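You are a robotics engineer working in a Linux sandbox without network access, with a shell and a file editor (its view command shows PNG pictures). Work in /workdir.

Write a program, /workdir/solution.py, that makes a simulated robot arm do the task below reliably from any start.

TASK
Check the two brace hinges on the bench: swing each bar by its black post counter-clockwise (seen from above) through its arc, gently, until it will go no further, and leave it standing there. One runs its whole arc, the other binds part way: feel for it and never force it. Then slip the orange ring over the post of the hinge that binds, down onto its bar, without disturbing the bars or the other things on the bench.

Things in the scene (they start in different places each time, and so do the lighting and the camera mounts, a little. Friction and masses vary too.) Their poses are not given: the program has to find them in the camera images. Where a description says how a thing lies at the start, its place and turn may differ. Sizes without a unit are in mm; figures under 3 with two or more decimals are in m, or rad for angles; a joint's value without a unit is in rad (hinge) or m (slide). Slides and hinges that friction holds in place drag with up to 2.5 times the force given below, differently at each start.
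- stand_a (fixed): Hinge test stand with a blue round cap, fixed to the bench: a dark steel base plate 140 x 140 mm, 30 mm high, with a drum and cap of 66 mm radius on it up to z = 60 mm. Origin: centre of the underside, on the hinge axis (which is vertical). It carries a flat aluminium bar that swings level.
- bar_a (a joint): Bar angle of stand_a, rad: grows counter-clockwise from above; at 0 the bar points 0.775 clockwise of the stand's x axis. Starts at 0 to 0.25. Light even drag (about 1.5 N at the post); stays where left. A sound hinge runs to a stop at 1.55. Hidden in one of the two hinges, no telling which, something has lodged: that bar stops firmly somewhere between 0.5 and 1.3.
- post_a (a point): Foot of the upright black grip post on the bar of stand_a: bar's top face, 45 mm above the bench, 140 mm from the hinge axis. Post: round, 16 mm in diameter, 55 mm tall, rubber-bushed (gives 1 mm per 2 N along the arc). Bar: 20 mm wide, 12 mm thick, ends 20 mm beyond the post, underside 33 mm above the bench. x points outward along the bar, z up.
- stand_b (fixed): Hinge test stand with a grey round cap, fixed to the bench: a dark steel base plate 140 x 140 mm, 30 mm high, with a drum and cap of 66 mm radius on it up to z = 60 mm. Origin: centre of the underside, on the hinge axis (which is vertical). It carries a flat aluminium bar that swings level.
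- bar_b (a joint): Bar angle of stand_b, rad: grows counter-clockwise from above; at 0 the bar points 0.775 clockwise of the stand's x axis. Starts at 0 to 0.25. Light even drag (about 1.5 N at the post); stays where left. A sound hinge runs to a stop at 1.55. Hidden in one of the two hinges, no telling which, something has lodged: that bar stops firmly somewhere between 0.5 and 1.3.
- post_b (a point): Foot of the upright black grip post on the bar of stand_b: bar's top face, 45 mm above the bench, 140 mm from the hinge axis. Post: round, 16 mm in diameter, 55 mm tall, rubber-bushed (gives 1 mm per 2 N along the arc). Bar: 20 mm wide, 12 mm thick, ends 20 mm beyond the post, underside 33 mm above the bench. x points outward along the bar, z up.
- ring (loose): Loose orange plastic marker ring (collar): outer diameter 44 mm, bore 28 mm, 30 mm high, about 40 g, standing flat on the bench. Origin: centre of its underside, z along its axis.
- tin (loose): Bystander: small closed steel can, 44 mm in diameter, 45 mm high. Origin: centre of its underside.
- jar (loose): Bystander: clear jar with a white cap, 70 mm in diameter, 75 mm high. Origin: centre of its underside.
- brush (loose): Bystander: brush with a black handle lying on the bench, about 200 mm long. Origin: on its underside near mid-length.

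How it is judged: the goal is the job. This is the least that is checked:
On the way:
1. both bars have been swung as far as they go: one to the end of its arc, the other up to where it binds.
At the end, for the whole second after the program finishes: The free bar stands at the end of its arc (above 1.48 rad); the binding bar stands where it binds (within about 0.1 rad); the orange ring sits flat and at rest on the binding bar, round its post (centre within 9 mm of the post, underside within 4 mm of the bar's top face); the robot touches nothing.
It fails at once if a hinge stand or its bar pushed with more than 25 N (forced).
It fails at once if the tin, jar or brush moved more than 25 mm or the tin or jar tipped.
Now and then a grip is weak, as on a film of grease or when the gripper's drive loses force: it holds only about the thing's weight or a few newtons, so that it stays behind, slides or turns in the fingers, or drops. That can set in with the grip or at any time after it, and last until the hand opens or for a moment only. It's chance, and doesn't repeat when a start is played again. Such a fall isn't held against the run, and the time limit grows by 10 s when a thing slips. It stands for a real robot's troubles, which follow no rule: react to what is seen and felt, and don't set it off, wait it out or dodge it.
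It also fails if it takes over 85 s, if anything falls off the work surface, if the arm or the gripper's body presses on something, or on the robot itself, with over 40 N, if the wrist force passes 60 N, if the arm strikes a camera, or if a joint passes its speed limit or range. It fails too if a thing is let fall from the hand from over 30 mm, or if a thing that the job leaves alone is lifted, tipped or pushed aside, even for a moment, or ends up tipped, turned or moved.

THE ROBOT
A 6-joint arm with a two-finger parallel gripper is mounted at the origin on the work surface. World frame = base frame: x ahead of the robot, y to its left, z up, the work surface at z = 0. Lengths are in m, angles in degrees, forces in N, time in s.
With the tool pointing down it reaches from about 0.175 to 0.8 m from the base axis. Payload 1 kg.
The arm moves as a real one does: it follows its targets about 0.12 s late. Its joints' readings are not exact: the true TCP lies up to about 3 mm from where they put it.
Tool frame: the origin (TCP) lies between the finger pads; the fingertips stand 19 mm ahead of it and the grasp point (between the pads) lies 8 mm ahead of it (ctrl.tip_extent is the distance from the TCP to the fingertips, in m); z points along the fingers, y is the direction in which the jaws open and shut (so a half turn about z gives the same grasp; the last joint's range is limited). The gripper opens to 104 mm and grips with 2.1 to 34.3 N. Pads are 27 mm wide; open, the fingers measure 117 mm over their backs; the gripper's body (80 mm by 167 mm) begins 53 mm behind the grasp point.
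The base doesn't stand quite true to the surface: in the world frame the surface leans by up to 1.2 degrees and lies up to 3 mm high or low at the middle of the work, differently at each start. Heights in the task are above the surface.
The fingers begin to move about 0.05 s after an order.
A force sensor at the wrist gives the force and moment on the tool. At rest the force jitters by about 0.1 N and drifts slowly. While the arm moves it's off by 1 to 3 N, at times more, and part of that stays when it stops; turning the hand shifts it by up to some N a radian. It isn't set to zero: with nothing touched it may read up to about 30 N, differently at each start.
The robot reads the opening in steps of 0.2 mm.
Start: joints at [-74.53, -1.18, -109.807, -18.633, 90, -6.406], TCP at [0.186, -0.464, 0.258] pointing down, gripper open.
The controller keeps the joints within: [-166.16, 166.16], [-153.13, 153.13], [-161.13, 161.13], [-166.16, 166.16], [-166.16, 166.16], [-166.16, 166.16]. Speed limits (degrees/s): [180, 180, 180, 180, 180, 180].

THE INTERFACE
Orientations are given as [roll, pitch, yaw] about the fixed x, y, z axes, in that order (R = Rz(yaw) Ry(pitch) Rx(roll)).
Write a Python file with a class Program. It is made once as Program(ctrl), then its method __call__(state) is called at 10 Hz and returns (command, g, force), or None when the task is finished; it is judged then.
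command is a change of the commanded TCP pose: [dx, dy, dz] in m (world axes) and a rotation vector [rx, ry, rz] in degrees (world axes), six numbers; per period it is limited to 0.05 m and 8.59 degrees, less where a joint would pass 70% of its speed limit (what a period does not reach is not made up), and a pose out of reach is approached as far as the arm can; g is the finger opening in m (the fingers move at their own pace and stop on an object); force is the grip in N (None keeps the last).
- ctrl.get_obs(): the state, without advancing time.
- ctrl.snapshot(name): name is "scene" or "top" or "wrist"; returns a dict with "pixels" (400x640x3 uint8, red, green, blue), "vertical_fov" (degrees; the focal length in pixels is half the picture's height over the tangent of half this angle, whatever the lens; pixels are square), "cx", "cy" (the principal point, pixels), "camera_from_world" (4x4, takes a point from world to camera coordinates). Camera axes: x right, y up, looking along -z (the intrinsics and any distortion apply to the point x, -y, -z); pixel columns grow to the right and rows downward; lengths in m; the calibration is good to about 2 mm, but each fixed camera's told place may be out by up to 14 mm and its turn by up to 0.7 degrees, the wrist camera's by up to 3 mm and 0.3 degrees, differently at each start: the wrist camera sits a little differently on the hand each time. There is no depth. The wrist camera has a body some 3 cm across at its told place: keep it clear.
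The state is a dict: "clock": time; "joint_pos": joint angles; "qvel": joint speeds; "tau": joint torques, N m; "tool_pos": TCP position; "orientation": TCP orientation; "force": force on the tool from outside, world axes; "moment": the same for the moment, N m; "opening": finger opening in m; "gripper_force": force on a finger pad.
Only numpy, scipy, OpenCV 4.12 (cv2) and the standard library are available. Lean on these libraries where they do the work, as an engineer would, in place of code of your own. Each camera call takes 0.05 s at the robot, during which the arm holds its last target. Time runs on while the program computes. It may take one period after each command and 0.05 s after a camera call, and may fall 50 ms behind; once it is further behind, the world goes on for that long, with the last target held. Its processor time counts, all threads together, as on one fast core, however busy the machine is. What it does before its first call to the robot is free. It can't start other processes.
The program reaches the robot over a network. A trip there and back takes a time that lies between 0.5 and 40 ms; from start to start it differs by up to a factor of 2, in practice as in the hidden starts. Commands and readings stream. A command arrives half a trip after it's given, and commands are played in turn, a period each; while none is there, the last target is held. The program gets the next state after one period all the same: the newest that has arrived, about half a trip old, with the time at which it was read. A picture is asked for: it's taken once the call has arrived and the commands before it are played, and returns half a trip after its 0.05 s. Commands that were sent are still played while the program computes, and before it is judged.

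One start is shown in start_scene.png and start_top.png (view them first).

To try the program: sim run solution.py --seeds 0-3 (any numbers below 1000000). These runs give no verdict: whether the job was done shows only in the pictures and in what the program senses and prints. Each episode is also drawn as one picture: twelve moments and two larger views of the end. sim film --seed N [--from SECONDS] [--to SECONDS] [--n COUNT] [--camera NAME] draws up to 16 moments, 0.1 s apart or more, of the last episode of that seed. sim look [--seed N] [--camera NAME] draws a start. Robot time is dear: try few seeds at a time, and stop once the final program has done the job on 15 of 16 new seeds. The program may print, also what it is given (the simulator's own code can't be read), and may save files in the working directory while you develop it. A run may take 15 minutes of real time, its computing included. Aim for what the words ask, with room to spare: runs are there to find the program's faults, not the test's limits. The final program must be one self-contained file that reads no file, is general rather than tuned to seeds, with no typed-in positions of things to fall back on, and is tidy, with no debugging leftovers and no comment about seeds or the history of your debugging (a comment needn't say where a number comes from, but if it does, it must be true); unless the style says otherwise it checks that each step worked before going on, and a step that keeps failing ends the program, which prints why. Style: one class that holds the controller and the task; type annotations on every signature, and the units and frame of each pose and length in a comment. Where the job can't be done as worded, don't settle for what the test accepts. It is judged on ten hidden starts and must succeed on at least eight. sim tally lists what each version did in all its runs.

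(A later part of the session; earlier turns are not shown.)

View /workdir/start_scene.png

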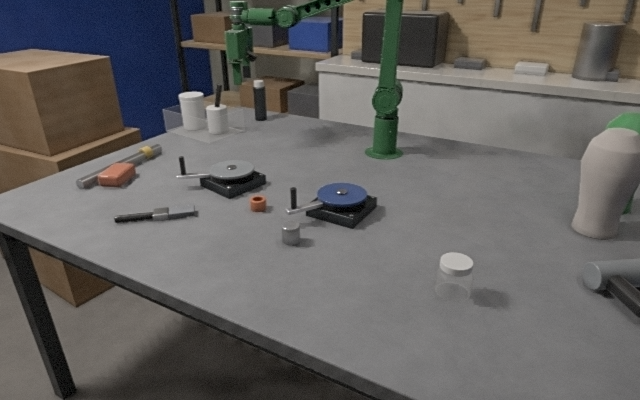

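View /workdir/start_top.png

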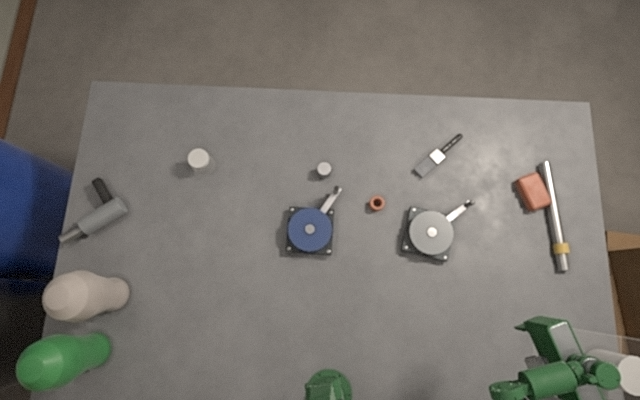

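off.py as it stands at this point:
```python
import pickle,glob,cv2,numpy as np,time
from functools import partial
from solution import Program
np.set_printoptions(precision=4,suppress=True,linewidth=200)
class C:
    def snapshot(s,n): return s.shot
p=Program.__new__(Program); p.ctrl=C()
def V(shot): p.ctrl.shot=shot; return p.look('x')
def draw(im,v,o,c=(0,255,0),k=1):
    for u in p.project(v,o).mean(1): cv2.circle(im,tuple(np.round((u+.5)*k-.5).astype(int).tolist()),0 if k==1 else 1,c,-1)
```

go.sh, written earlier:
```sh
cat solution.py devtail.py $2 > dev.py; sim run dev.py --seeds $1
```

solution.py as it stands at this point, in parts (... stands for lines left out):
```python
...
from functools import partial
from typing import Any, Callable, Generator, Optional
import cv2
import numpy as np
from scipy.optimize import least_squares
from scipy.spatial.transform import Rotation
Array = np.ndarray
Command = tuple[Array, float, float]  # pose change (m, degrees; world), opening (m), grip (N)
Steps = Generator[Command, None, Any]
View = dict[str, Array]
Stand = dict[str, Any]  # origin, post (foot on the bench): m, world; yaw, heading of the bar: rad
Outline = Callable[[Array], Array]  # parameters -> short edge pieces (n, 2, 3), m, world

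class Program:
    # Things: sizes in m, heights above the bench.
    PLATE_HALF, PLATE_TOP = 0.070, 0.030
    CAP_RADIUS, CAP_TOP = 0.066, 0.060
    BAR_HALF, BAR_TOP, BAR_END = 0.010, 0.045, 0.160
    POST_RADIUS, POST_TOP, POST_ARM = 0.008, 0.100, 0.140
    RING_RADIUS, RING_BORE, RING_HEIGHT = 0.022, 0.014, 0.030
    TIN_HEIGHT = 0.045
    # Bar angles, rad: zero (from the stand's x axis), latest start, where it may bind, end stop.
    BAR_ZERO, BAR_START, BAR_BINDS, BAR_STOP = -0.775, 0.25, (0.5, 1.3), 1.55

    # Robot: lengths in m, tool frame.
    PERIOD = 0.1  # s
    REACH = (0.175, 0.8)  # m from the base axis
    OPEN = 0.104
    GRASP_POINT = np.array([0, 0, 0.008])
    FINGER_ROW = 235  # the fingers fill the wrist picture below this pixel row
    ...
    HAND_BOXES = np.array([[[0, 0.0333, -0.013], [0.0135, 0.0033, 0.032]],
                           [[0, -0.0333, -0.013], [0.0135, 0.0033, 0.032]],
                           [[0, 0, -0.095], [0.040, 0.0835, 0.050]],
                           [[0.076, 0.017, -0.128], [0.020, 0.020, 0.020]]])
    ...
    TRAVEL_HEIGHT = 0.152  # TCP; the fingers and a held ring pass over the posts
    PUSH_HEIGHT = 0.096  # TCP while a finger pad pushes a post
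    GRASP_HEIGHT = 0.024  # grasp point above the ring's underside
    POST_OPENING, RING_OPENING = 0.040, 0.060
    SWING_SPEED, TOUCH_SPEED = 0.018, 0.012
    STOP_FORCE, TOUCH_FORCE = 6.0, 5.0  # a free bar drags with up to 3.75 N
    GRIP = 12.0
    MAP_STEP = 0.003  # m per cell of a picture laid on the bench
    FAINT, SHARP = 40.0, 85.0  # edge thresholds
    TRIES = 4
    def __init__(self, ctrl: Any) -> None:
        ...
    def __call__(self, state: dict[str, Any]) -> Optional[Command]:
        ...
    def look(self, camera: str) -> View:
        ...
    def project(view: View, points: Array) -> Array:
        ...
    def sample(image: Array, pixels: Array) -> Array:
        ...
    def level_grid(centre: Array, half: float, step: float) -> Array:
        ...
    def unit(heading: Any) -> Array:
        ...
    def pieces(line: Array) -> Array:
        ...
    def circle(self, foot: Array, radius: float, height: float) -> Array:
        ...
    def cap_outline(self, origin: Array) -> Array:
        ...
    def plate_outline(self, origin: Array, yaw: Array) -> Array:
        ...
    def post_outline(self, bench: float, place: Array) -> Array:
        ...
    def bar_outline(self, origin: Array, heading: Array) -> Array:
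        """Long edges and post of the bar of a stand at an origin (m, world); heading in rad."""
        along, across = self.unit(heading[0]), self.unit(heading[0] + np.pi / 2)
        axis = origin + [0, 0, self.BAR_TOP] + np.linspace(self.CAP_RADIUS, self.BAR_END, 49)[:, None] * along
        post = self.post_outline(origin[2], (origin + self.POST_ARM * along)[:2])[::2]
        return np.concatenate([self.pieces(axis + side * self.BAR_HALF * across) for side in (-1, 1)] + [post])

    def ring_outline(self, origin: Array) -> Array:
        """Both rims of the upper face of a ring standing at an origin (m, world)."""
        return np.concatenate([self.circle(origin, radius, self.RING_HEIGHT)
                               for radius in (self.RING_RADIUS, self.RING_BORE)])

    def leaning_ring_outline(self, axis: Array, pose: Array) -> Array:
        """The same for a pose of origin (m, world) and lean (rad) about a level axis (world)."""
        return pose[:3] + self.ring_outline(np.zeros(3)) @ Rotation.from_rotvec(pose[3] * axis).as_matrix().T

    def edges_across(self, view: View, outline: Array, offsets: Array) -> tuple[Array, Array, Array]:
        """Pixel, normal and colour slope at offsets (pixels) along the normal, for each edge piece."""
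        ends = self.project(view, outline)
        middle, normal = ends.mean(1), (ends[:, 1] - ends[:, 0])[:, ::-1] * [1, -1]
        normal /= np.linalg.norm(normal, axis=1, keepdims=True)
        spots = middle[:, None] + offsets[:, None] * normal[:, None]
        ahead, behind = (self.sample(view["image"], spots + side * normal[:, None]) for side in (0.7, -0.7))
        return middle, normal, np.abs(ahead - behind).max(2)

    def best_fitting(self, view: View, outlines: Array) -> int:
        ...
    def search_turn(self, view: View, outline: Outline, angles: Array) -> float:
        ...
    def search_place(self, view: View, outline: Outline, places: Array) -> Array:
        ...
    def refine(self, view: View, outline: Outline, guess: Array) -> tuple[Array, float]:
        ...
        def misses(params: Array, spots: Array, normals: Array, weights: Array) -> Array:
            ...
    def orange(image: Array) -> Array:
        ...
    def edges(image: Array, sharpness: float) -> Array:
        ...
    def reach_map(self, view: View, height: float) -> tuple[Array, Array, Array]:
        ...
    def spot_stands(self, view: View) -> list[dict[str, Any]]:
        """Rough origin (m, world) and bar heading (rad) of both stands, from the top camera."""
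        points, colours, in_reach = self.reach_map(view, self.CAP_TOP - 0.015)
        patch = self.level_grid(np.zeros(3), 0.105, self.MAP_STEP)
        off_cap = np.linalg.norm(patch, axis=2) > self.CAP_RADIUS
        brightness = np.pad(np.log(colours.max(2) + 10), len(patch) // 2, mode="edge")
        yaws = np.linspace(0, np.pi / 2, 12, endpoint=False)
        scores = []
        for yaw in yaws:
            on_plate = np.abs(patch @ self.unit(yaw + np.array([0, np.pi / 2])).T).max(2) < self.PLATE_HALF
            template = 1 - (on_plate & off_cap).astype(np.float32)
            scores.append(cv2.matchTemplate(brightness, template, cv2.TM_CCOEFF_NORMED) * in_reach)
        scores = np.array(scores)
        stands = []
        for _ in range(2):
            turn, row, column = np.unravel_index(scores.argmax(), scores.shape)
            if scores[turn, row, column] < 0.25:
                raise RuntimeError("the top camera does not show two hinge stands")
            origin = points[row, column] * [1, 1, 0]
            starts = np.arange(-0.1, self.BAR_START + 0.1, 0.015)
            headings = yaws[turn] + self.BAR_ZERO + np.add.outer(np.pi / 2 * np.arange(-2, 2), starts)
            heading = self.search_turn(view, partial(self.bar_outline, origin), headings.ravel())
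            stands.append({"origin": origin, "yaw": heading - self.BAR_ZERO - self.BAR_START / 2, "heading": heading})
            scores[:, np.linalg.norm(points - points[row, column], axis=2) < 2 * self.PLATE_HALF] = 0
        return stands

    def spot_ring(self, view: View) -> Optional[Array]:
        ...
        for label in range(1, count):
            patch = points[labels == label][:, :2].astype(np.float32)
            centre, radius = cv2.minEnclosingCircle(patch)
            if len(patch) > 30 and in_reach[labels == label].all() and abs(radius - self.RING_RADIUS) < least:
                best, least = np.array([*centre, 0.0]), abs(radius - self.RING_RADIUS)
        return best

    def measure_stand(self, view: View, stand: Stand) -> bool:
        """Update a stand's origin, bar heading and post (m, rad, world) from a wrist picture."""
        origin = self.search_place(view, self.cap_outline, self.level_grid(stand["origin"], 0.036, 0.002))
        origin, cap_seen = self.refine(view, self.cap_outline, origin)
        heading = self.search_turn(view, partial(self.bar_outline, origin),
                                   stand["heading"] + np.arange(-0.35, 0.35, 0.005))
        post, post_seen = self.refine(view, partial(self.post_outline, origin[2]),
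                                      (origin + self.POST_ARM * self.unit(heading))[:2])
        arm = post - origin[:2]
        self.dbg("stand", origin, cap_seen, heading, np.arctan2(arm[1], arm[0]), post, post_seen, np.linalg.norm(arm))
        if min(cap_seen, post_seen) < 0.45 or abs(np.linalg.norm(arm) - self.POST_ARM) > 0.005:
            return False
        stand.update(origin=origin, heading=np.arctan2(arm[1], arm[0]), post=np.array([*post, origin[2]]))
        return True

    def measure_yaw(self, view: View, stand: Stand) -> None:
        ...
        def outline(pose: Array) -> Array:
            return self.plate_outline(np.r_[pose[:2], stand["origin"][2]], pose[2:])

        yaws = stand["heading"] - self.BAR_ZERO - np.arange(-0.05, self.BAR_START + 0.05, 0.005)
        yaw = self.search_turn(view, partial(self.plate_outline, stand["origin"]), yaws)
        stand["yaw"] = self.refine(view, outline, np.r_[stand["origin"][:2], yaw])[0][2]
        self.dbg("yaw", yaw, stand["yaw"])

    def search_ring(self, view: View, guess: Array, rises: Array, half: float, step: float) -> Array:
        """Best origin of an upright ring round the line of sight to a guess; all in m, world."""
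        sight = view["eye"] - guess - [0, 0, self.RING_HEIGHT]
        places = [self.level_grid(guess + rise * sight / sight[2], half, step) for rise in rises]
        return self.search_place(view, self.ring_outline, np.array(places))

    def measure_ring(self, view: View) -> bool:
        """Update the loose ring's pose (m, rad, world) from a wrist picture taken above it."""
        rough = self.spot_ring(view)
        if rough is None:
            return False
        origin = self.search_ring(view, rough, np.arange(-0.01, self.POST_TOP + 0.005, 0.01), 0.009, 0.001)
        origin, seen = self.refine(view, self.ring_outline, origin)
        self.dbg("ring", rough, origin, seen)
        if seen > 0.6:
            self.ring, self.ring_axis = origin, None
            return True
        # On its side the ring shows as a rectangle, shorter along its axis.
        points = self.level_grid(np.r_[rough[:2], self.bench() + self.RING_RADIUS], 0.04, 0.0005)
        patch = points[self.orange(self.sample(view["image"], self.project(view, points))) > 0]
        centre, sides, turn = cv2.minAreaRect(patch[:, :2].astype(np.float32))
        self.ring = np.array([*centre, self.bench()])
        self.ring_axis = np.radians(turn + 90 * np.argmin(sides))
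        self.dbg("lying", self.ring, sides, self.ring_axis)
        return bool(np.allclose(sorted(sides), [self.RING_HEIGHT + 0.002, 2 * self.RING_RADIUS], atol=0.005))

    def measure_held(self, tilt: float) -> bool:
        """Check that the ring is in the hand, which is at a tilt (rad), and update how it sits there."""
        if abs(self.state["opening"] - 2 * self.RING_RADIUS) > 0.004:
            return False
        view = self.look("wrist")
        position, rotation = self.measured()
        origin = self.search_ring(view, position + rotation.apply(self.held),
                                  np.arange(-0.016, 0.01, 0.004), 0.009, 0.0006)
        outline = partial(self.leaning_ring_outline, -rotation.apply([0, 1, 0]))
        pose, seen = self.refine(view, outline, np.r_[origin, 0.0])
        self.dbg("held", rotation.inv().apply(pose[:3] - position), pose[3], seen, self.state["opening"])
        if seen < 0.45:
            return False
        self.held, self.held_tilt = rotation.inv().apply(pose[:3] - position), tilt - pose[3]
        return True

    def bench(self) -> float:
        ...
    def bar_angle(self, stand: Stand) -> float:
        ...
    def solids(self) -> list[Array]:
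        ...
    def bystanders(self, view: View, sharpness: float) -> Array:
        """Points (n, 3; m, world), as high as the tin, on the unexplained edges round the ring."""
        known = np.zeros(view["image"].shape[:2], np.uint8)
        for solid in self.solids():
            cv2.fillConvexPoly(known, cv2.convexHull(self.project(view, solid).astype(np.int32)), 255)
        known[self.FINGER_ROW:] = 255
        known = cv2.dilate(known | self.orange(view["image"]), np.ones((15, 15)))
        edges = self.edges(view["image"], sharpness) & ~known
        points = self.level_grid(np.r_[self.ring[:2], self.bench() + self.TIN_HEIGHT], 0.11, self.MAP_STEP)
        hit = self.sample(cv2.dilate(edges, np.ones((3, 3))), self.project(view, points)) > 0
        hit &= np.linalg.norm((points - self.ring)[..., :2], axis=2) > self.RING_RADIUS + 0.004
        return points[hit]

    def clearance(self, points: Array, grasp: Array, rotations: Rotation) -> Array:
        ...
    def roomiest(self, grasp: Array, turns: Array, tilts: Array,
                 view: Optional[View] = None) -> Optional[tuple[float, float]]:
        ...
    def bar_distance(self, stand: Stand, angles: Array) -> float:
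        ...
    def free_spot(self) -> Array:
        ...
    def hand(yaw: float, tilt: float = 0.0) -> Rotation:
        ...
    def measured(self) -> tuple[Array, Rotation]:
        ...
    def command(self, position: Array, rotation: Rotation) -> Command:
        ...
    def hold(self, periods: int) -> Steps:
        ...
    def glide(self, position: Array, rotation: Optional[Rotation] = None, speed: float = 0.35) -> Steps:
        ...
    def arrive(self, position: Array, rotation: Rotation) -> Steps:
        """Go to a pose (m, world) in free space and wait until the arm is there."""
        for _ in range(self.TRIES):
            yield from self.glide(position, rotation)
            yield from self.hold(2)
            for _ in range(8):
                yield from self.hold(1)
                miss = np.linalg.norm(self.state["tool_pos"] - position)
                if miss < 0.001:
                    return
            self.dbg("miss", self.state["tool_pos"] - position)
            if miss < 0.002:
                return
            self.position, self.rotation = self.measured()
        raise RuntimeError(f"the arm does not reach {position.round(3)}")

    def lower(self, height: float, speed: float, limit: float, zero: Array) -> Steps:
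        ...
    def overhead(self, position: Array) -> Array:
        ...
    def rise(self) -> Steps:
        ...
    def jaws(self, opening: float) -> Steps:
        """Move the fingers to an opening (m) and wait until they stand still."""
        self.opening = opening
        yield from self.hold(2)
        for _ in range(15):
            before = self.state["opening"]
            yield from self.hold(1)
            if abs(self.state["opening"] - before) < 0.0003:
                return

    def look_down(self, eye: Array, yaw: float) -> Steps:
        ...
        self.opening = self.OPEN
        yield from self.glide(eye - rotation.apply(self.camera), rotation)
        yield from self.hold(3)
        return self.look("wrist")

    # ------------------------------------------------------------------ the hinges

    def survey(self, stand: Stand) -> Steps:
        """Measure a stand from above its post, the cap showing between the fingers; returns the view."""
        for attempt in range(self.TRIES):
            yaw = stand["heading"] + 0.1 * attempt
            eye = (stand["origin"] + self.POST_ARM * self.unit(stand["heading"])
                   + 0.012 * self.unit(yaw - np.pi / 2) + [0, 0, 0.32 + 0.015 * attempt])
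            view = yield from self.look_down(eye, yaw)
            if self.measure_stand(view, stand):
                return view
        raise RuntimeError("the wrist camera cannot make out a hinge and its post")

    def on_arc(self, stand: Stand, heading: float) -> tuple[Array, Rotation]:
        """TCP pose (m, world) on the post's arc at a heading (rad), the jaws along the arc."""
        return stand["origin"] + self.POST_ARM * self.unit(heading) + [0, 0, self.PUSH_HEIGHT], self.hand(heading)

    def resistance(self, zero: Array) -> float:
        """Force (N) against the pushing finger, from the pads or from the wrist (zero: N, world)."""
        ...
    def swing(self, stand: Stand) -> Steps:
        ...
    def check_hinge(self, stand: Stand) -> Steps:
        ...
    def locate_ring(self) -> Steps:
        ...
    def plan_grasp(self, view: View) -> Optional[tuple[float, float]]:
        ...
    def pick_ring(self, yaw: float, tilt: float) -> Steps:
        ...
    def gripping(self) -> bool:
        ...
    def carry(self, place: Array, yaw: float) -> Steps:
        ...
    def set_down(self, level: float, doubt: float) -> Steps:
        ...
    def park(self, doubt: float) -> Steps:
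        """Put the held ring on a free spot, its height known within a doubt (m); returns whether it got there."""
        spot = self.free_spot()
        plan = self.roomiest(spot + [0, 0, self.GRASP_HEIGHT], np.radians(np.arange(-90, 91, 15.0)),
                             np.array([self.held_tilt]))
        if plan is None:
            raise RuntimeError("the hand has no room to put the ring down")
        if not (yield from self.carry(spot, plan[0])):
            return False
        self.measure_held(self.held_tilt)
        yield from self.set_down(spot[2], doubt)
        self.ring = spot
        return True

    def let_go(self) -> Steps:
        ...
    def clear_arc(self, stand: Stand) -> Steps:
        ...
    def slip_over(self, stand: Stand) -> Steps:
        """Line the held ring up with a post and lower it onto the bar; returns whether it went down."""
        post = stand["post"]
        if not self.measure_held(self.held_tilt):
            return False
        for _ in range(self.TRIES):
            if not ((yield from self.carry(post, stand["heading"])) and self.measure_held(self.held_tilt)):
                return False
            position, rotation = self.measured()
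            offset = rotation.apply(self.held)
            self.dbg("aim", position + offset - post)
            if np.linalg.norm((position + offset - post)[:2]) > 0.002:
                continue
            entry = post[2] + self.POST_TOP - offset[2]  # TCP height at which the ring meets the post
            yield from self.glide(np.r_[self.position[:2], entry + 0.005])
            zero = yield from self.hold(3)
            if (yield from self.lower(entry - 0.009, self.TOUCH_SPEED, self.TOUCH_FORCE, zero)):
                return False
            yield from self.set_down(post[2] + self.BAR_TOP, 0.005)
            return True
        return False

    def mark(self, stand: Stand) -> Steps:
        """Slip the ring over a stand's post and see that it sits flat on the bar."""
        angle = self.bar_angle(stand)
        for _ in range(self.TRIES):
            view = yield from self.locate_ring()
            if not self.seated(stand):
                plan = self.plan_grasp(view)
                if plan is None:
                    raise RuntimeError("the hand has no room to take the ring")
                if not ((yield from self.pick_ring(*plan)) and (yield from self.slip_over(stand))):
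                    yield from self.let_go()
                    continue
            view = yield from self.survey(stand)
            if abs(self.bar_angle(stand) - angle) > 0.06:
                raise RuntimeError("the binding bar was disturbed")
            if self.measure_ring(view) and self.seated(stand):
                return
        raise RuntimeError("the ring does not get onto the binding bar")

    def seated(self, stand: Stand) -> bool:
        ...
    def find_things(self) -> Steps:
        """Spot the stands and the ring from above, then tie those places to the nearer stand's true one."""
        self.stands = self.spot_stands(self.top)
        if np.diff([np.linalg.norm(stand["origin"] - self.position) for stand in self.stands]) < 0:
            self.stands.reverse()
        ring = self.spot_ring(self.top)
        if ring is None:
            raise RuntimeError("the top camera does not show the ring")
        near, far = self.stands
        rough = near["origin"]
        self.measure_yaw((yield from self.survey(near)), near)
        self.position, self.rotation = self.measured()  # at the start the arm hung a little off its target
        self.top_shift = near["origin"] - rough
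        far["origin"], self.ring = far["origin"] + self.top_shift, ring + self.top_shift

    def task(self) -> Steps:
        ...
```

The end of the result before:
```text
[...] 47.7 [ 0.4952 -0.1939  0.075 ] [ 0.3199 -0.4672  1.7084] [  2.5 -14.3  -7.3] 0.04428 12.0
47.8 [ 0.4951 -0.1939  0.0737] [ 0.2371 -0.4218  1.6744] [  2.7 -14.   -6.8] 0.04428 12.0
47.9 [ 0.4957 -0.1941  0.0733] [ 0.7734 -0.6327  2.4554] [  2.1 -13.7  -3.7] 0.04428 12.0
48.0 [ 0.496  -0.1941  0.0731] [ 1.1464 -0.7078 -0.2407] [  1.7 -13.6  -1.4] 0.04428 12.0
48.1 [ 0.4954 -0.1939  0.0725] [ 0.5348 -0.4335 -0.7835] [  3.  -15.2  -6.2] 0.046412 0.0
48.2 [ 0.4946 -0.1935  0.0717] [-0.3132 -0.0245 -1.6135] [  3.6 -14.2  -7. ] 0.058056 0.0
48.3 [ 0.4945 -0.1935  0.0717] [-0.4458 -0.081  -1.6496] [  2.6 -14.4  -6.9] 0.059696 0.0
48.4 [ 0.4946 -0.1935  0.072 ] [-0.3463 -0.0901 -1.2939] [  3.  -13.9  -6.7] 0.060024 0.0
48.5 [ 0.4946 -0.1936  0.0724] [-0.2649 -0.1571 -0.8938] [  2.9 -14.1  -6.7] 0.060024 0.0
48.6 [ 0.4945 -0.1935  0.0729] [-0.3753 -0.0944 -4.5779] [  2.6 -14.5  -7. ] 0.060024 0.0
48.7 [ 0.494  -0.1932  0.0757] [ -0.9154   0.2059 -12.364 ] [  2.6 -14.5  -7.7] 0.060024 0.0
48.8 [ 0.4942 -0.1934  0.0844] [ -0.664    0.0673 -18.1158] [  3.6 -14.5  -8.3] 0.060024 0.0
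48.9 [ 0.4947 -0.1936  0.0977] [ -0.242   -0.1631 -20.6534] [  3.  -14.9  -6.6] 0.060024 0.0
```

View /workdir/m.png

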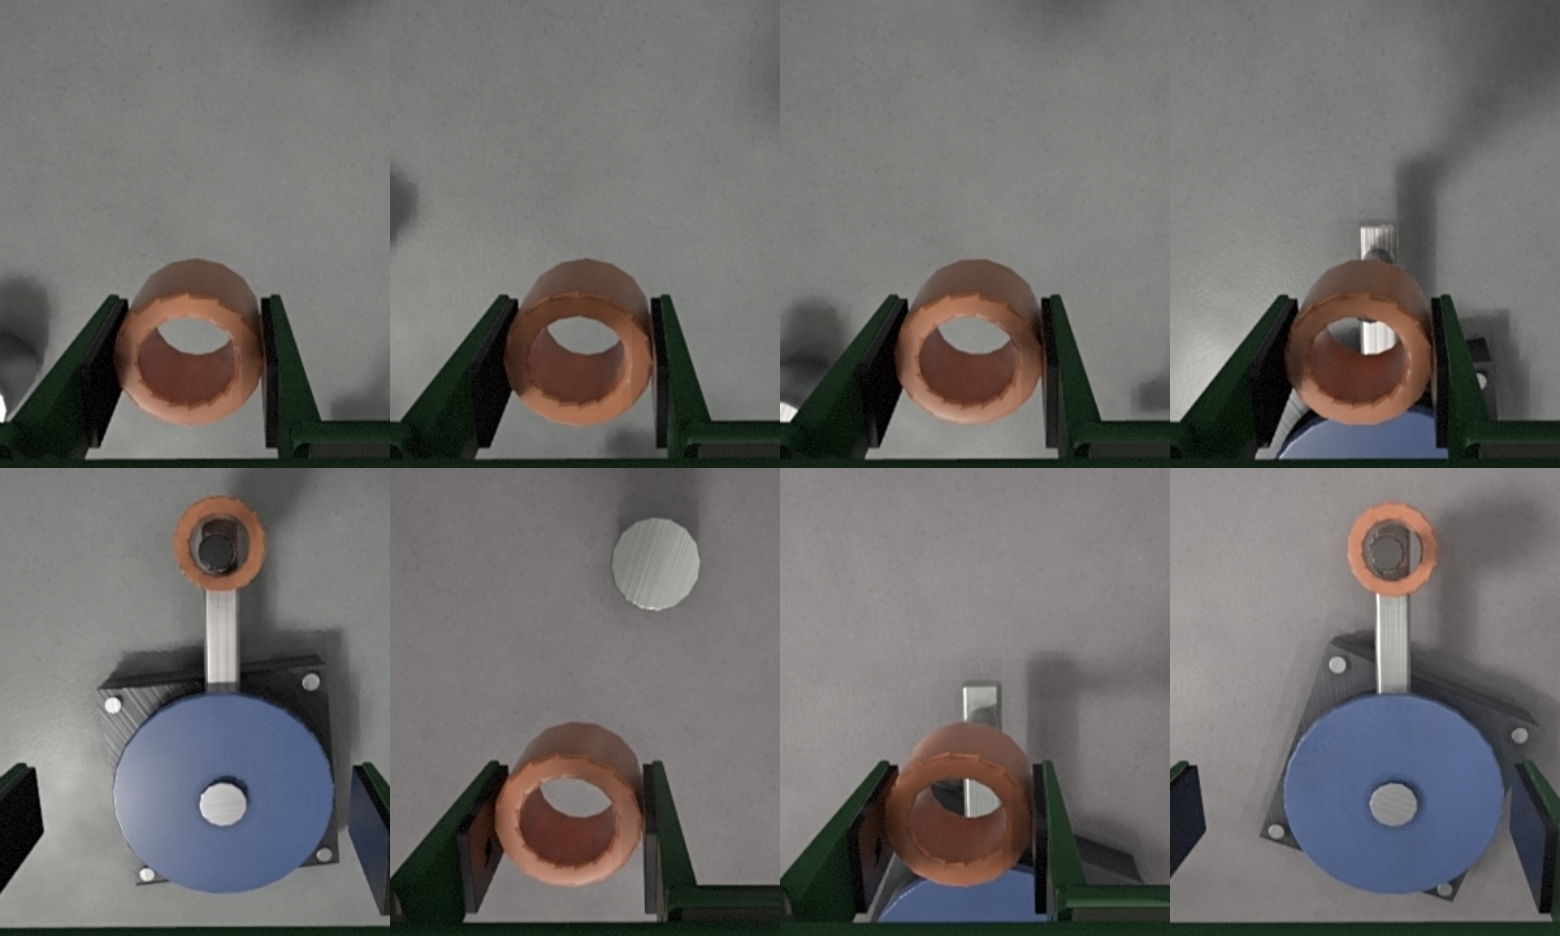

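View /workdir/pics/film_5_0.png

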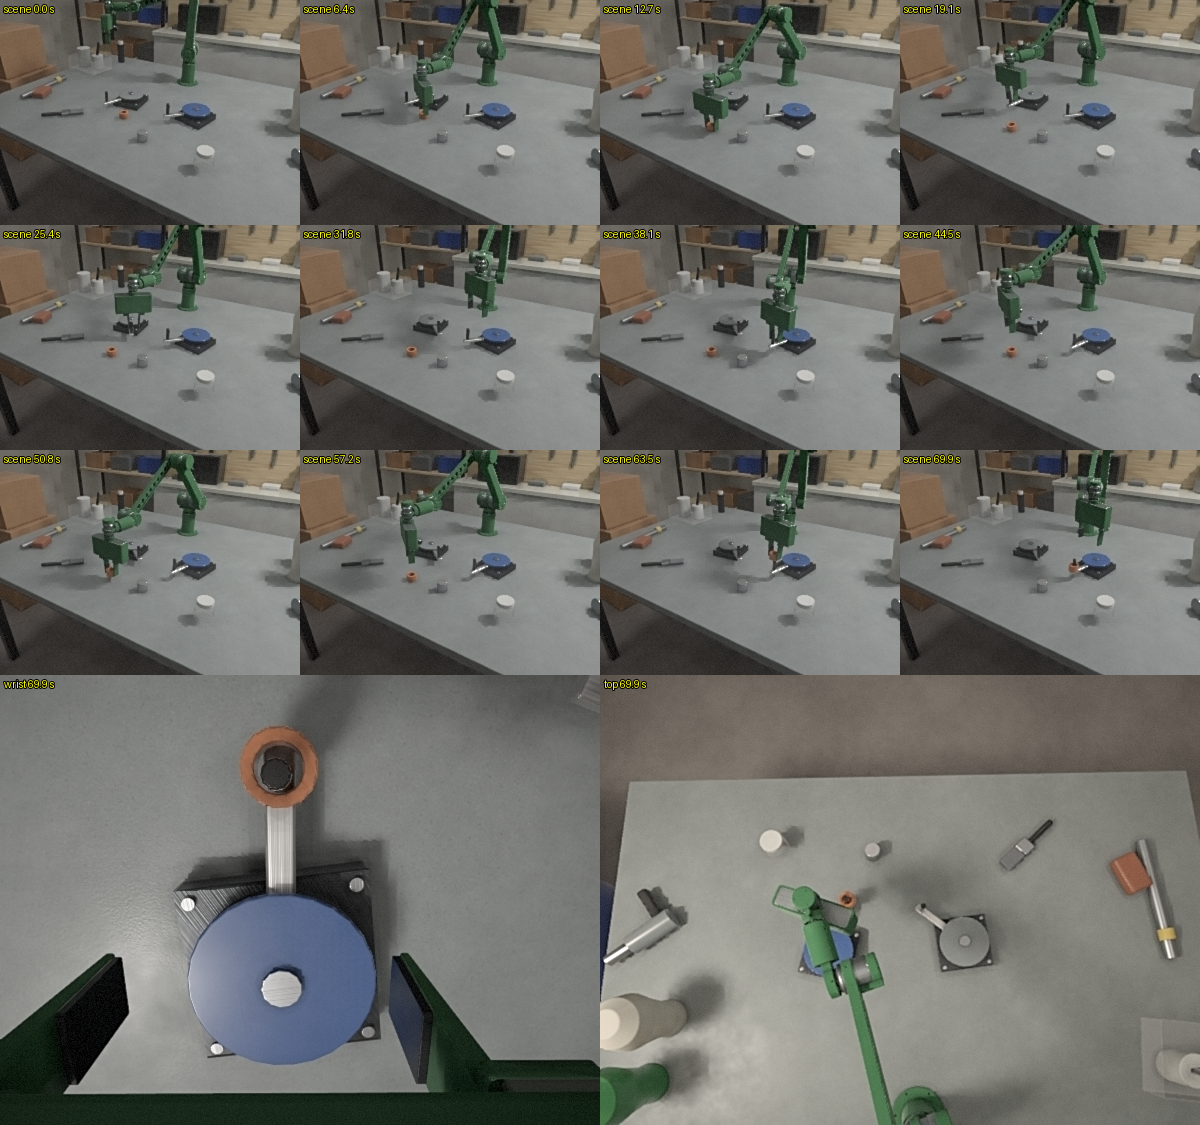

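```bash
cd /workdir; python3 - <<'E'
s=open('solution.py').read()
def rep(a,b):
    global s
    assert a in s,a; s=s.replace(a,b)
def sub(a,b,new):
    global s
    i=s.index(a); j=s.index(b,i) if b else len(s); s=s[:i]+new+s[j:]
sub("    def ring_outline","    def edges_across",'''    def ring_silhouette(self, eye: Array) -> Array:
        """Outer silhouette of an upright ring from an eye point; both in m from the ring's origin."""
        rim = self.circle(np.zeros(3), self.RING_OUTLINE, self.RING_HEIGHT)
        middle = rim.mean(1)[:, :2]
        rim[np.sum(middle * (eye[:2] - middle), 1) > 0, :, 2] = 0  # where the wall shows, it is the lower rim
        return rim

''')
sub("    def search_ring","    def measure_ring",'''    def fit_ring(self, view: View, guess: Array, rises: Array, step: float) -> tuple[Array, float]:
        """Origin of an upright ring, and the share of its silhouette that shows; all in m, world.

        It is sought on a grid of that step round the line of sight to a guess, at those rises above it.
        """
        red, _, blue = cv2.split(view["image"])
        redness = 255 * np.clip((red - blue) / (red + blue + 10), 0.1, 0.35)  # the same in light and shade
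        view = {**view, "image": cv2.merge([redness] * 3)}
        sight = view["eye"] - guess - [0, 0, self.RING_HEIGHT]
        places = np.array([self.level_grid(guess + rise * sight / sight[2], 0.012, step) for rise in rises])
        outline = partial(np.add, self.ring_silhouette(view["eye"] - guess))
        return self.refine(view, outline, self.search_place(view, outline, places))

''')
rep('''        origin = self.search_ring(view, rough, np.arange(-0.01, self.POST_TOP + 0.005, 0.01), 0.009, 0.001)
        origin, seen = self.refine(view, self.ring_outline, origin)
''','''        origin, seen = self.fit_ring(view, rough, np.arange(-0.01, self.POST_TOP + 0.005, 0.01), 0.0012)
''')
rep("if seen > 0.6:","if seen > 0.75:")
sub("    def measure_held","    def bench",'''    def measure_held(self) -> bool:
        """Check that the ring is upright in the hand, and update where it sits there."""
        if abs(self.state["opening"] - 2 * self.RING_RADIUS) > 0.004:
            return False
        view = self.look("wrist")
        position, rotation = self.measured()
        origin, seen = self.fit_ring(view, position + rotation.apply(self.held), np.arange(-0.016, 0.01, 0.004), 0.0008)
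        self.dbg("held", rotation.inv().apply(origin - position), seen, self.state["opening"])
        if seen < 0.55:
            return False
        self.held = rotation.inv().apply(origin - position)
        return True

''')
s=s.replace("self.measure_held(self.held_tilt)","self.measure_held()")
rep("    TIN_HEIGHT","    RING_OUTLINE = 0.022\n    TIN_HEIGHT")
sub("    def survey","    def on_arc",'''    def look_at_stand(self, stand: Stand, attempt: int = 0) -> Steps:
        """Wrist view from above a post, the cap showing between the fingers; each attempt differs a little."""
        yaw = stand["heading"] + 0.1 * attempt
        eye = (stand["origin"] + self.POST_ARM * self.unit(stand["heading"])
               + 0.012 * self.unit(yaw - np.pi / 2) + [0, 0, 0.32 + 0.015 * attempt])
        return (yield from self.look_down(eye, yaw))

    def survey(self, stand: Stand) -> Steps:
        """Measure a stand with the wrist camera; returns the view."""
        for attempt in range(self.TRIES):
            view = yield from self.look_at_stand(stand, attempt)
            if self.measure_stand(view, stand):
                return view
        raise RuntimeError("the wrist camera cannot make out a hinge and its post")

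''')
rep('''            view = yield from self.survey(stand)
            if abs(self.bar_angle(stand) - angle) > 0.06:
''','''            view = yield from self.look_at_stand(stand)
            self.dbg("bar moved", self.bar_heading(view, stand["origin"], stand["heading"]) - stand["heading"])
            if abs(self.bar_heading(view, stand["origin"], stand["heading"]) - stand["heading"]) > 0.06:
''')
rep("        angle = self.bar_angle(stand)\n        for _","        for _")
rep('''        heading = self.search_turn(view, partial(self.bar_outline, origin),
                                   stand["heading"] + np.arange(-0.35, 0.35, 0.005))
''','''        heading = self.bar_heading(view, origin, stand["heading"])
''')
rep("    def measure_stand",'''    def bar_heading(self, view: View, origin: Array, guess: float) -> float:
        """Heading (rad), near a guess, of the bar of the stand at an origin (m, world)."""
        return self.search_turn(view, partial(self.bar_outline, origin), guess + np.arange(-0.35, 0.35, 0.005))

    def measure_stand''')
open('solution.py','w').write(s)
E
cat > t8.py <<'E'
from off import *
import sys
p.dbg=lambda *a:print('  ',*a)
for R in(.022,.0223):
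  p.RING_OUTLINE=R; ims=[]
  for f in sorted(glob.glob('data/run*'))[-2:]:
    log,sh,tr=pickle.load(open(f,'rb')); print(R,f)
    for s in sh[2:]:
        p.ctrl.shot=s; p.state=s['st']; p.stands=s['stands']; p.held=np.array([0,0,.032])
        if s['st']['opening']<.05: p.measure_held()
        elif s is sh[-1] or s['st']['tool_pos'][2]<.17: p.measure_ring(V(s)); print('      stands',[a['origin'][2].round(4) for a in p.stands],[a.get('post') for a in p.stands] if s is sh[-1] else '')
E
python3 t8.py
```

```text
0.022 data/run_1799213748158549705.pkl
   ring [ 0.58  -0.073  0.   ] [ 0.5797 -0.0725  0.0004] 0.9791666666666666
      stands [np.float64(-0.0051), np.float64(-0.0051)] 
   held [-0.0043  0.0002  0.0323] 0.7708333333333334 0.044116
   ring [ 0.6988 -0.0501  0.    ] [ 0.6981 -0.0497 -0.001 ] 0.8958333333333334
      stands [np.float64(-0.0047), np.float64(-0.0026)] 
   held [-0.0039  0.0001  0.0309] 0.6666666666666666 0.043624
   held [-0.0041  0.0003  0.0311] 0.7291666666666666 0.043624
   ring [ 0.6994 -0.0501  0.    ] [ 0.6987 -0.0497 -0.0001] 0.875
      stands [np.float64(-0.0047), np.float64(-0.0026)] 
   held [-0.0043  0.0002  0.0317] 0.75 0.043788
   held [-0.003  -0.0005  0.0304] 0.6041666666666666 0.043788
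   held [-0.003  -0.0004  0.0293] 0.5833333333333334 0.043788
   ring [0.549  0.1785 0.    ] [0.5475 0.177  0.0442] 0.8958333333333334
      stands [np.float64(-0.0047), np.float64(-0.0026)] [array([ 0.5211, -0.0273, -0.0047]), array([ 0.5445,  0.1789, -0.0026])]
0.022 data/run_1799213748171429744.pkl
   ring [0.6592 0.0374 0.    ] [0.6589 0.0379 0.0011] 0.9791666666666666
      stands [np.float64(-0.0031), np.float64(-0.0057)] 
   held [-0.0026 -0.0029  0.0324] 0.8333333333333334 0.04428
   held [-0.0027 -0.003   0.0327] 0.7291666666666666 0.04428
   ring [ 0.4965 -0.1905  0.    ] [ 0.4962 -0.1921  0.0422] 0.9375
      stands [np.float64(-0.0031), np.float64(-0.0057)] [array([ 0.4937, -0.1912, -0.0031]), array([ 0.5893,  0.375 , -0.0057])]
0.0223 data/run_1799213748158549705.pkl
   ring [ 0.58  -0.073  0.   ] [ 0.5792 -0.0724 -0.0029] 1.0
      stands [np.float64(-0.0051), np.float64(-0.0051)] 
   held [-0.0052  0.      0.0339] 0.7291666666666666 0.044116
   ring [ 0.6988 -0.0501  0.    ] [ 0.6976 -0.0497 -0.0047] 0.875
      stands [np.float64(-0.0047), np.float64(-0.0026)] 
   held [-0.0048 -0.0001  0.0324] 0.6666666666666666 0.043624
   held [-0.0049  0.0002  0.0326] 0.6875 0.043624
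   ring [ 0.6994 -0.0501  0.    ] [ 0.6983 -0.0497 -0.0035] 0.8958333333333334
      stands [np.float64(-0.0047), np.float64(-0.0026)] 
   held [-0.0051 -0.0001  0.0331] 0.7291666666666666 0.043788
   held [-0.0038 -0.0007  0.0318] 0.6041666666666666 0.043788
   held [-0.0038 -0.0005  0.0307] 0.5416666666666666 0.043788
   ring [0.549  0.1785 0.    ] [0.5476 0.177  0.0413] 0.9791666666666666
      stands [np.float64(-0.0047), np.float64(-0.0026)] [array([ 0.5211, -0.0273, -0.0047]), array([ 0.5445,  0.1789, -0.0026])]
0.0223 data/run_1799213748171429744.pkl
   ring [0.6592 0.0374 0.    ] [ 0.6586  0.0378 -0.0023] 0.9791666666666666
      stands [np.float64(-0.0031), np.float64(-0.0057)] 
   held [-0.0035 -0.0031  0.0338] 0.8333333333333334 0.04428
   held [-0.0036 -0.0032  0.0342] 0.7291666666666666 0.04428
   ring [ 0.4965 -0.1905  0.    ] [ 0.4961 -0.192   0.0388] 0.9583333333333334
      stands [np.float64(-0.0031), np.float64(-0.0057)] [array([ 0.4937, -0.1912, -0.0031]), array([ 0.5893,  0.375 , -0.0057])]
```

```bash
cd /workdir; cat > t9.py <<'E'
from off import *
import sys
p.dbg=lambda *a:None
ims=[];ims2=[]
for f in sorted(glob.glob('data/run*'))[-2:]:
    log,sh,tr=pickle.load(open(f,'rb'))
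    for s in (sh[-5:-1] if len(sh)>12 else sh[-3:-1]):
        p.ctrl.shot=s; p.state=s['st']; p.held=np.array([0,0,.032])
        if s['st']['opening']<.05:
            p.measure_held(); v=V(s); pos,r=p.measured(); o=pos+r.apply(p.held)
            red,_,blue=cv2.split(v['image']); q=np.clip((red-blue)/(red+blue+10)*500,0,255).astype(np.uint8)
            for L,im in((ims,s['pixels'][:,:,::-1]),(ims2,cv2.merge([q]*3))):
                im=cv2.resize(im,None,fx=2,fy=2); draw(im,v,o+p.ring_silhouette(v['eye']-o),k=2); L.append(im[400:760,400:730])
cv2.imwrite('m.png',np.vstack([np.hstack(ims),np.hstack(ims2)]))
E
python3 t9.py
```

View /workdir/m.png

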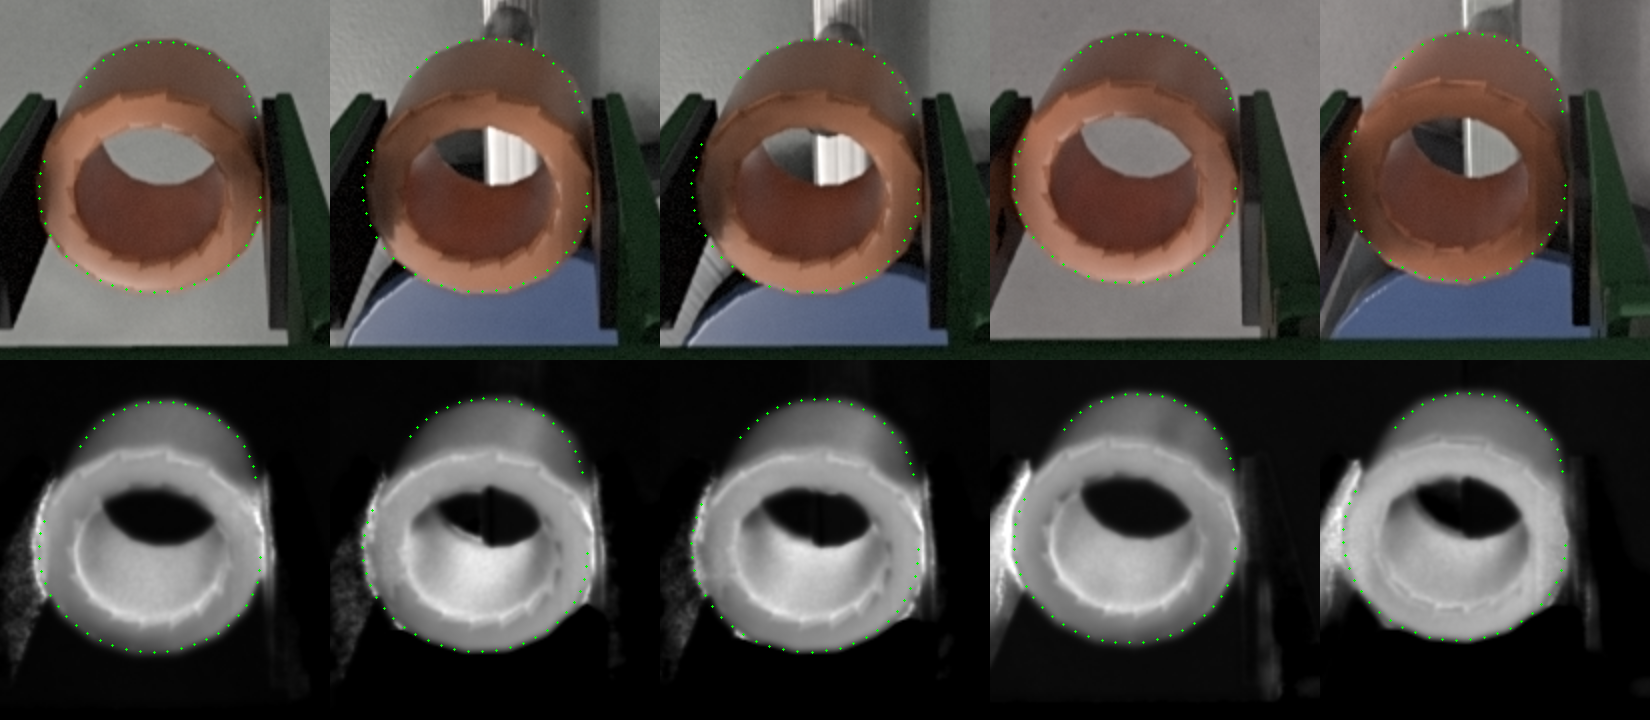

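```bash
cd /workdir; python3 - <<'E'
s=open('solution.py').read()
a=s.index('        red, _, blue'); b=s.index('        sight = ')
s=s[:a]+'''        red, green, _ = cv2.split(view["image"])
        view = {**view, "image": cv2.merge([2 * (red - green)] * 3)}  # grey things drop out
'''+s[b:]
open('solution.py','w').write(s)
E
python3 t8.py | grep -v stands
```

```text
0.022 data/run_1799213748158549705.pkl
   ring [ 0.58  -0.073  0.   ] [ 0.5789 -0.0724 -0.0048] 1.0
   held [-0.0026  0.0002  0.03  ] 1.0 0.044116
   ring [ 0.6988 -0.0501  0.    ] [ 0.6974 -0.0496 -0.0057] 0.9583333333333334
   held [-0.0024  0.0003  0.0286] 0.9583333333333334 0.043624
   held [-0.0025  0.0002  0.0288] 0.9583333333333334 0.043624
   ring [ 0.6994 -0.0501  0.    ] [ 0.6978 -0.0497 -0.0056] 0.9583333333333334
   held [-0.0027  0.0003  0.0293] 0.9375 0.043788
   held [-0.0025  0.0004  0.0291] 0.9375 0.043788
   held [-0.0027  0.0005  0.0285] 0.9375 0.043788
   ring [0.549  0.1785 0.    ] [0.5474 0.1772 0.0448] 1.0
0.022 data/run_1799213748171429744.pkl
   ring [0.6592 0.0374 0.    ] [ 0.6577  0.038  -0.0082] 1.0
   held [-0.0013 -0.0026  0.0304] 1.0 0.04428
   held [-0.0012 -0.0025  0.03  ] 0.9375 0.04428
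   ring [ 0.4965 -0.1905  0.    ] [ 0.496  -0.1919  0.0411] 1.0
0.0223 data/run_1799213748158549705.pkl
   ring [ 0.58  -0.073  0.   ] [ 0.5785 -0.0724 -0.0084] 1.0
   held [-0.0034  0.0001  0.0314] 1.0 0.044116
   ring [ 0.6988 -0.0501  0.    ] [ 0.6968 -0.0496 -0.0096] 0.9791666666666666
   held [-0.0033  0.0001  0.0302] 0.9583333333333334 0.043624
   held [-0.0033  0.      0.0303] 0.9375 0.043624
   ring [ 0.6994 -0.0501  0.    ] [ 0.6971 -0.0496 -0.0099] 1.0
   held [-0.0036  0.0001  0.0308] 0.9375 0.043788
   held [-0.0033  0.0002  0.0304] 0.9375 0.043788
   held [-0.0036  0.0003  0.03  ] 0.9375 0.043788
   ring [0.549  0.1785 0.    ] [0.5475 0.1773 0.0417] 1.0
0.0223 data/run_1799213748171429744.pkl
   ring [0.6592 0.0374 0.    ] [ 0.6571  0.0379 -0.0123] 1.0
   held [-0.0021 -0.0029  0.032 ] 1.0 0.04428
   held [-0.002  -0.0027  0.0314] 0.8958333333333334 0.04428
   ring [ 0.4965 -0.1905  0.    ] [ 0.496  -0.1917  0.0377] 1.0
```

```bash
cd /workdir; python3 - <<'E'
s=open('solution.py').read()
def rep(a,b):
    global s
    assert a in s,a; s=s.replace(a,b)
rep("    RING_OUTLINE = 0.022\n",""); rep("RING_OUTLINE","RING_RADIUS")
rep("RING_RADIUS, RING_BORE, RING_HEIGHT = 0.022, 0.014, 0.030","RING_RADIUS, RING_HEIGHT = 0.022, 0.030")
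rep("seen < 0.55","seen < 0.65"); rep("self.BAR_TOP, 0.005)","self.BAR_TOP, 0.007)"); rep("entry + 0.005","entry + 0.007"); rep("entry - 0.009","entry - 0.007")
rep("        self.position, self.rotation = self.measured()  # at the start","        yield from self.hold(2)\n        self.position, self.rotation = self.measured()  # at the start")
open('solution.py','w').write(s)
E
rm data/run*; for s in 17 27 21 9; do sh go.sh $s > out_$s.txt 2>&1; cat out_$s.txt; done
```

```text
seed 17: ran (59.45 s, 0.25 s of it while the program computed)
  peaks (forces smoothed over 0.04 s; joint_speed as a share of its limit): {'wrist_N': 11.41, 'joint_speed': 0.6}
  printed:
    data/run_1799213902549406364.pkl
    2.0 stand [ 0.4248 -0.3217 -0.0101] 0.9792 -0.67 -0.681 [ 0.5345 -0.4106] 1.0 0.1412
    2.0 yaw 0.044 0.0433
    2.2 start angle 0.0507 [ 0.6873  0.1313 -0.0101]
    17.8 stop 11.1365 0.9776
    20.0 stand [ 0.4242 -0.3194 -0.0099] 0.9167 0.8183 0.8224 [ 0.5186 -0.2177] 1.0 0.1388
    20.0 felt 1.585 seen 1.5541
    22.2 stand [ 0.5663  0.1447 -0.0046] 0.9167 -0.7359 -0.7477 [0.6707 0.0479] 1.0 0.1423
    22.2 yaw -0.0577 -0.0646
    22.2 start angle 0.0919 [ 0.6873  0.1313 -0.0101]
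    23.7 ring [0.6882 0.1373 0.    ] [ 0.6867  0.1377 -0.0031] 1.0
    23.7 room 0.5907 0.0 0.016 0.0
    28.4 spot [ 0.5868 -0.0637 -0.0101] 0.096
    28.4 room -0.1081 0.0 0.04 0.04
    29.9 held [-0.0005 -0.0015  0.0278] 0.8958 0.0438
    32.6 touch [-0.8735  0.8911  5.6179] [ 0.5876 -0.064   0.0252] [ 0.5868 -0.0637  0.0224]
    42.4 stop 7.0089 -0.0406
    44.5 stand [ 0.5661  0.1449 -0.0043] 0.9167 -0.1948 -0.1906 [0.7053 0.118 ] 1.0 0.1418
    44.5 felt 0.6748 seen 0.649
    46.1 ring [ 0.5899 -0.0651  0.    ] [ 0.5881 -0.0648 -0.0061] 0.9792
    46.1 seat [-0.1173 -0.1828 -0.0468]
    46.1 room -0.5024 0.0 0.0565 0.0228
    50.8 held [-0.0013 -0.0012  0.0286] 0.9375 0.0433
    52.5 held [-0.0009 -0.001   0.0281] 0.9375 0.0433
    52.5 aim [0.0001 0.0006 0.1207]
    55.7 touch [-1.4312 -0.0999  4.2962] [0.7073 0.1165 0.0744] [0.7063 0.1166 0.0709]
    58.0 bar moved 0.0
    58.0 ring [0.7101 0.1169 0.    ] [0.7086 0.1155 0.0446] 1.0
    58.0 seat [ 0.0032 -0.0025  0.0039]
    Done: the bars stop at 0.65 and 1.55 rad, and the ring is on the one that binds.
seed 17 drawn, picture: /workdir/pics/film_6_17.png
1 run
seed 27: ran (63.83 s, 0.18 s of it while the program computed)
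  peaks (forces smoothed over 0.04 s; joint_speed as a share of its limit): {'wrist_N': 10.09, 'joint_speed': 0.54}
  printed:
    data/run_1799213958368941429.pkl
    2.6 stand [ 0.4788 -0.0859 -0.0083] 0.9375 -0.8468 -0.8459 [ 0.5716 -0.1906] 0.9375 0.1399
    2.6 yaw -0.1659 -0.1615
    2.9 start angle 0.0906 [ 0.6153 -0.1734 -0.0083]
    4.0 ring [ 0.6174 -0.1761  0.    ] [ 0.6177 -0.176  -0.0066] 1.0
    4.0 room 0.1152 0.4189 0.0161 0.0136
    8.8 spot [ 0.5568 -0.3019 -0.0083] 0.0959
    8.8 room -0.4968 0.4189 0.0255 0.0255
    10.5 held [0.0052 0.0011 0.0292] 0.9583 0.0435
    13.5 touch [-0.8489  0.7391  5.2303] [ 0.5601 -0.3038  0.0224] [ 0.5597 -0.3034  0.0199]
    27.5 stop 7.2466 0.427
    29.7 stand [ 0.4806 -0.0867 -0.0087] 0.8125 0.3027 0.2948 [ 0.6136 -0.0463] 1.0 0.139
    29.7 felt 1.2392 seen 1.2313
    31.3 stand [ 0.3714  0.1977 -0.0053] 0.9583 -0.7059 -0.712 [0.4767 0.1068] 1.0 0.1391
    31.3 yaw -0.167 -0.1654
    31.3 start angle 0.2285 [ 0.5568 -0.3019 -0.0083]
    45.5 stop 7.5413 0.7666
    47.7 stand [ 0.3733  0.1982 -0.0067] 0.9583 0.6273 0.6233 [0.486  0.2792] 1.0 0.1388
    47.7 felt 1.5827 seen 1.5638
    50.4 ring [ 0.5575 -0.3062  0.    ] [ 0.5569 -0.3053 -0.0096] 1.0
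    50.4 seat [-0.0567 -0.259  -0.0459]
    50.4 room 0.0221 0.0 0.0719 0.0177
    55.1 held [-0.      0.0013  0.0294] 0.9167 0.0441
    56.8 held [-0.0001  0.0014  0.0293] 0.9167 0.0441
    56.8 aim [-0.0001  0.0002  0.1203]
    60.1 touch [-1.3854  0.2612  6.6233] [ 0.6144 -0.0454  0.0713] [ 0.6133 -0.045   0.0678]
    62.4 bar moved 0.0
    62.4 ring [ 0.6171 -0.0457  0.    ] [ 0.6175 -0.0476  0.0408] 1.0
    62.4 seat [ 0.0039 -0.0013  0.0045]
    Done: the bars stop at 1.23 and 1.56 rad, and the ring is on the one that binds.
seed 27 drawn, picture: /workdir/pics/film_7_27.png
1 run
seed 21: ran (49.86 s, 0.19 s of it while the program computed)
  peaks (forces smoothed over 0.04 s; joint_speed as a share of its limit): {'wrist_N': 14.04, 'joint_speed': 0.56}
  printed:
    data/run_1799214016169037621.pkl
    2.6 stand [ 0.4809 -0.1314 -0.0011] 0.75 -0.8718 -0.8604 [ 0.5721 -0.2374] 0.875 0.1399
    2.6 yaw -0.1604 -0.2007
    2.8 start angle 0.1153 [ 0.723   0.0477 -0.0011]
    4.6 miss [0.0005 0.0013 0.    ]
    18.4 stop 10.1667 0.7211
    20.6 stand [ 0.4818 -0.1298  0.0007] 0.7917 0.5768 0.5785 [ 0.599  -0.0533] 0.9167 0.14
    20.6 felt 1.5725 seen 1.5542
    22.6 stand [ 0.4944  0.2467 -0.0051] 0.8958 -0.8418 -0.8239 [0.5899 0.1435] 0.9583 0.1406
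    22.6 yaw -0.1339 -0.1992
    22.6 start angle 0.1503 [ 0.723   0.0477 -0.0011]
    24.5 miss [0.0006 0.0015 0.0001]
    31.1 stop 7.9737 -0.1811
    33.3 stand [ 0.4948  0.247  -0.0047] 0.9375 -0.3253 -0.3172 [0.6286 0.2031] 0.9583 0.1409
    33.3 felt 0.6689 seen 0.657
    34.8 ring [0.7168 0.0463 0.    ] [ 0.7144  0.0466 -0.0103] 0.9792
    34.8 seat [ 0.0858 -0.1565 -0.0507]
    34.8 room 0.3269 0.0 0.0774 0.0124
    36.5 miss [ 0.0005  0.0015 -0.    ]
    40.2 held [-0.0011 -0.0005  0.0261] 0.9375 0.0443
    42.4 miss [ 0.0013 -0.0007  0.    ]
    42.4 held [-0.0012 -0.0005  0.0261] 0.9792 0.0443
    42.4 aim [ 0.0012 -0.0007  0.12  ]
    46.0 touch [-0.4705  0.7821  4.3909] [0.6308 0.2039 0.0667] [0.6296 0.2022 0.0638]
    48.4 bar moved -0.005
    48.4 ring [0.6333 0.2042 0.    ] [0.6322 0.2029 0.0399] 1.0
    48.4 seat [ 0.0036 -0.0002 -0.0005]
    Done: the bars stop at 0.66 and 1.55 rad, and the ring is on the one that binds.
seed 21 drawn, picture: /workdir/pics/film_8_21.png
1 run
seed 9: ran (61.21 s, 0.17 s of it while the program computed)
  peaks (forces smoothed over 0.04 s; joint_speed as a share of its limit): {'wrist_N': 12.61, 'joint_speed': 0.42}
  printed:
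    data/run_1799214057432074075.pkl
    2.9 stand [ 0.5124 -0.1018 -0.0071] 0.9167 -0.4541 -0.4572 [ 0.6396 -0.1644] 1.0 0.1418
    2.9 yaw 0.1478 0.1235
    3.1 start angle 0.1942 [ 0.6377 -0.0232 -0.0071]
    4.3 ring [ 0.6427 -0.026   0.    ] [ 0.6408 -0.0258 -0.0083] 0.9792
    4.3 room -0.6948 0.0 0.0157 0.0174
    9.2 spot [ 0.5004  0.0662 -0.0071] 0.0948
    9.2 room 0.1315 0.0 0.0252 0.0252
    10.9 held [-0.0025  0.0007  0.0288] 0.9375 0.0431
    13.8 touch [-0.9236 -0.1105  4.9075] [0.5015 0.068  0.0248] [0.5004 0.0662 0.0223]
    23.2 stop 7.9916 0.1599
    25.4 stand [ 0.5135 -0.1024 -0.0058] 0.9167 0.0156 0.0249 [ 0.6551 -0.0989] 0.9583 0.1416
    25.4 felt 0.6871 seen 0.6764
    27.2 stand [ 0.5268  0.2606 -0.0103] 0.8125 -0.4241 -0.4234 [0.6563 0.2023] 0.9375 0.142
    27.2 yaw 0.2116 0.2156
    27.2 start angle 0.136 [ 0.5004  0.0662 -0.0071]
    42.0 stop 9.6814 1.1195
    44.2 stand [ 0.5294  0.2607 -0.0081] 0.8125 0.9702 0.9756 [0.6082 0.3772] 0.8958 0.1406
    44.2 felt 1.5546 seen 1.5351
    45.9 ring [0.5028 0.066  0.    ] [ 0.5012  0.0664 -0.0077] 1.0
    45.9 seat [-0.1538  0.1653 -0.0469]
    45.9 room -0.7846 0.0 0.0303 0.0152
    48.0 miss [ 0.0003  0.0015 -0.    ]
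    51.6 held [-0.0025  0.0005  0.028 ] 0.9583 0.0443
    53.9 miss [0.0003 0.0013 0.    ]
    53.9 held [-0.0022  0.0007  0.0277] 0.9583 0.0443
    53.9 aim [0.0006 0.0011 0.1203]
    57.5 touch [-0.8925 -0.1585  5.134 ] [ 0.6588 -0.097   0.0686] [ 0.6576 -0.0984  0.0655]
    59.8 bar moved -0.01
    59.8 ring [ 0.6609 -0.0975  0.    ] [ 0.6596 -0.0988  0.0393] 1.0
    59.8 seat [0.0045 0.0001 0.0001]
    Done: the bars stop at 0.68 and 1.54 rad, and the ring is on the one that binds.
seed 9 drawn, picture: /workdir/pics/film_9_9.png
1 run
```

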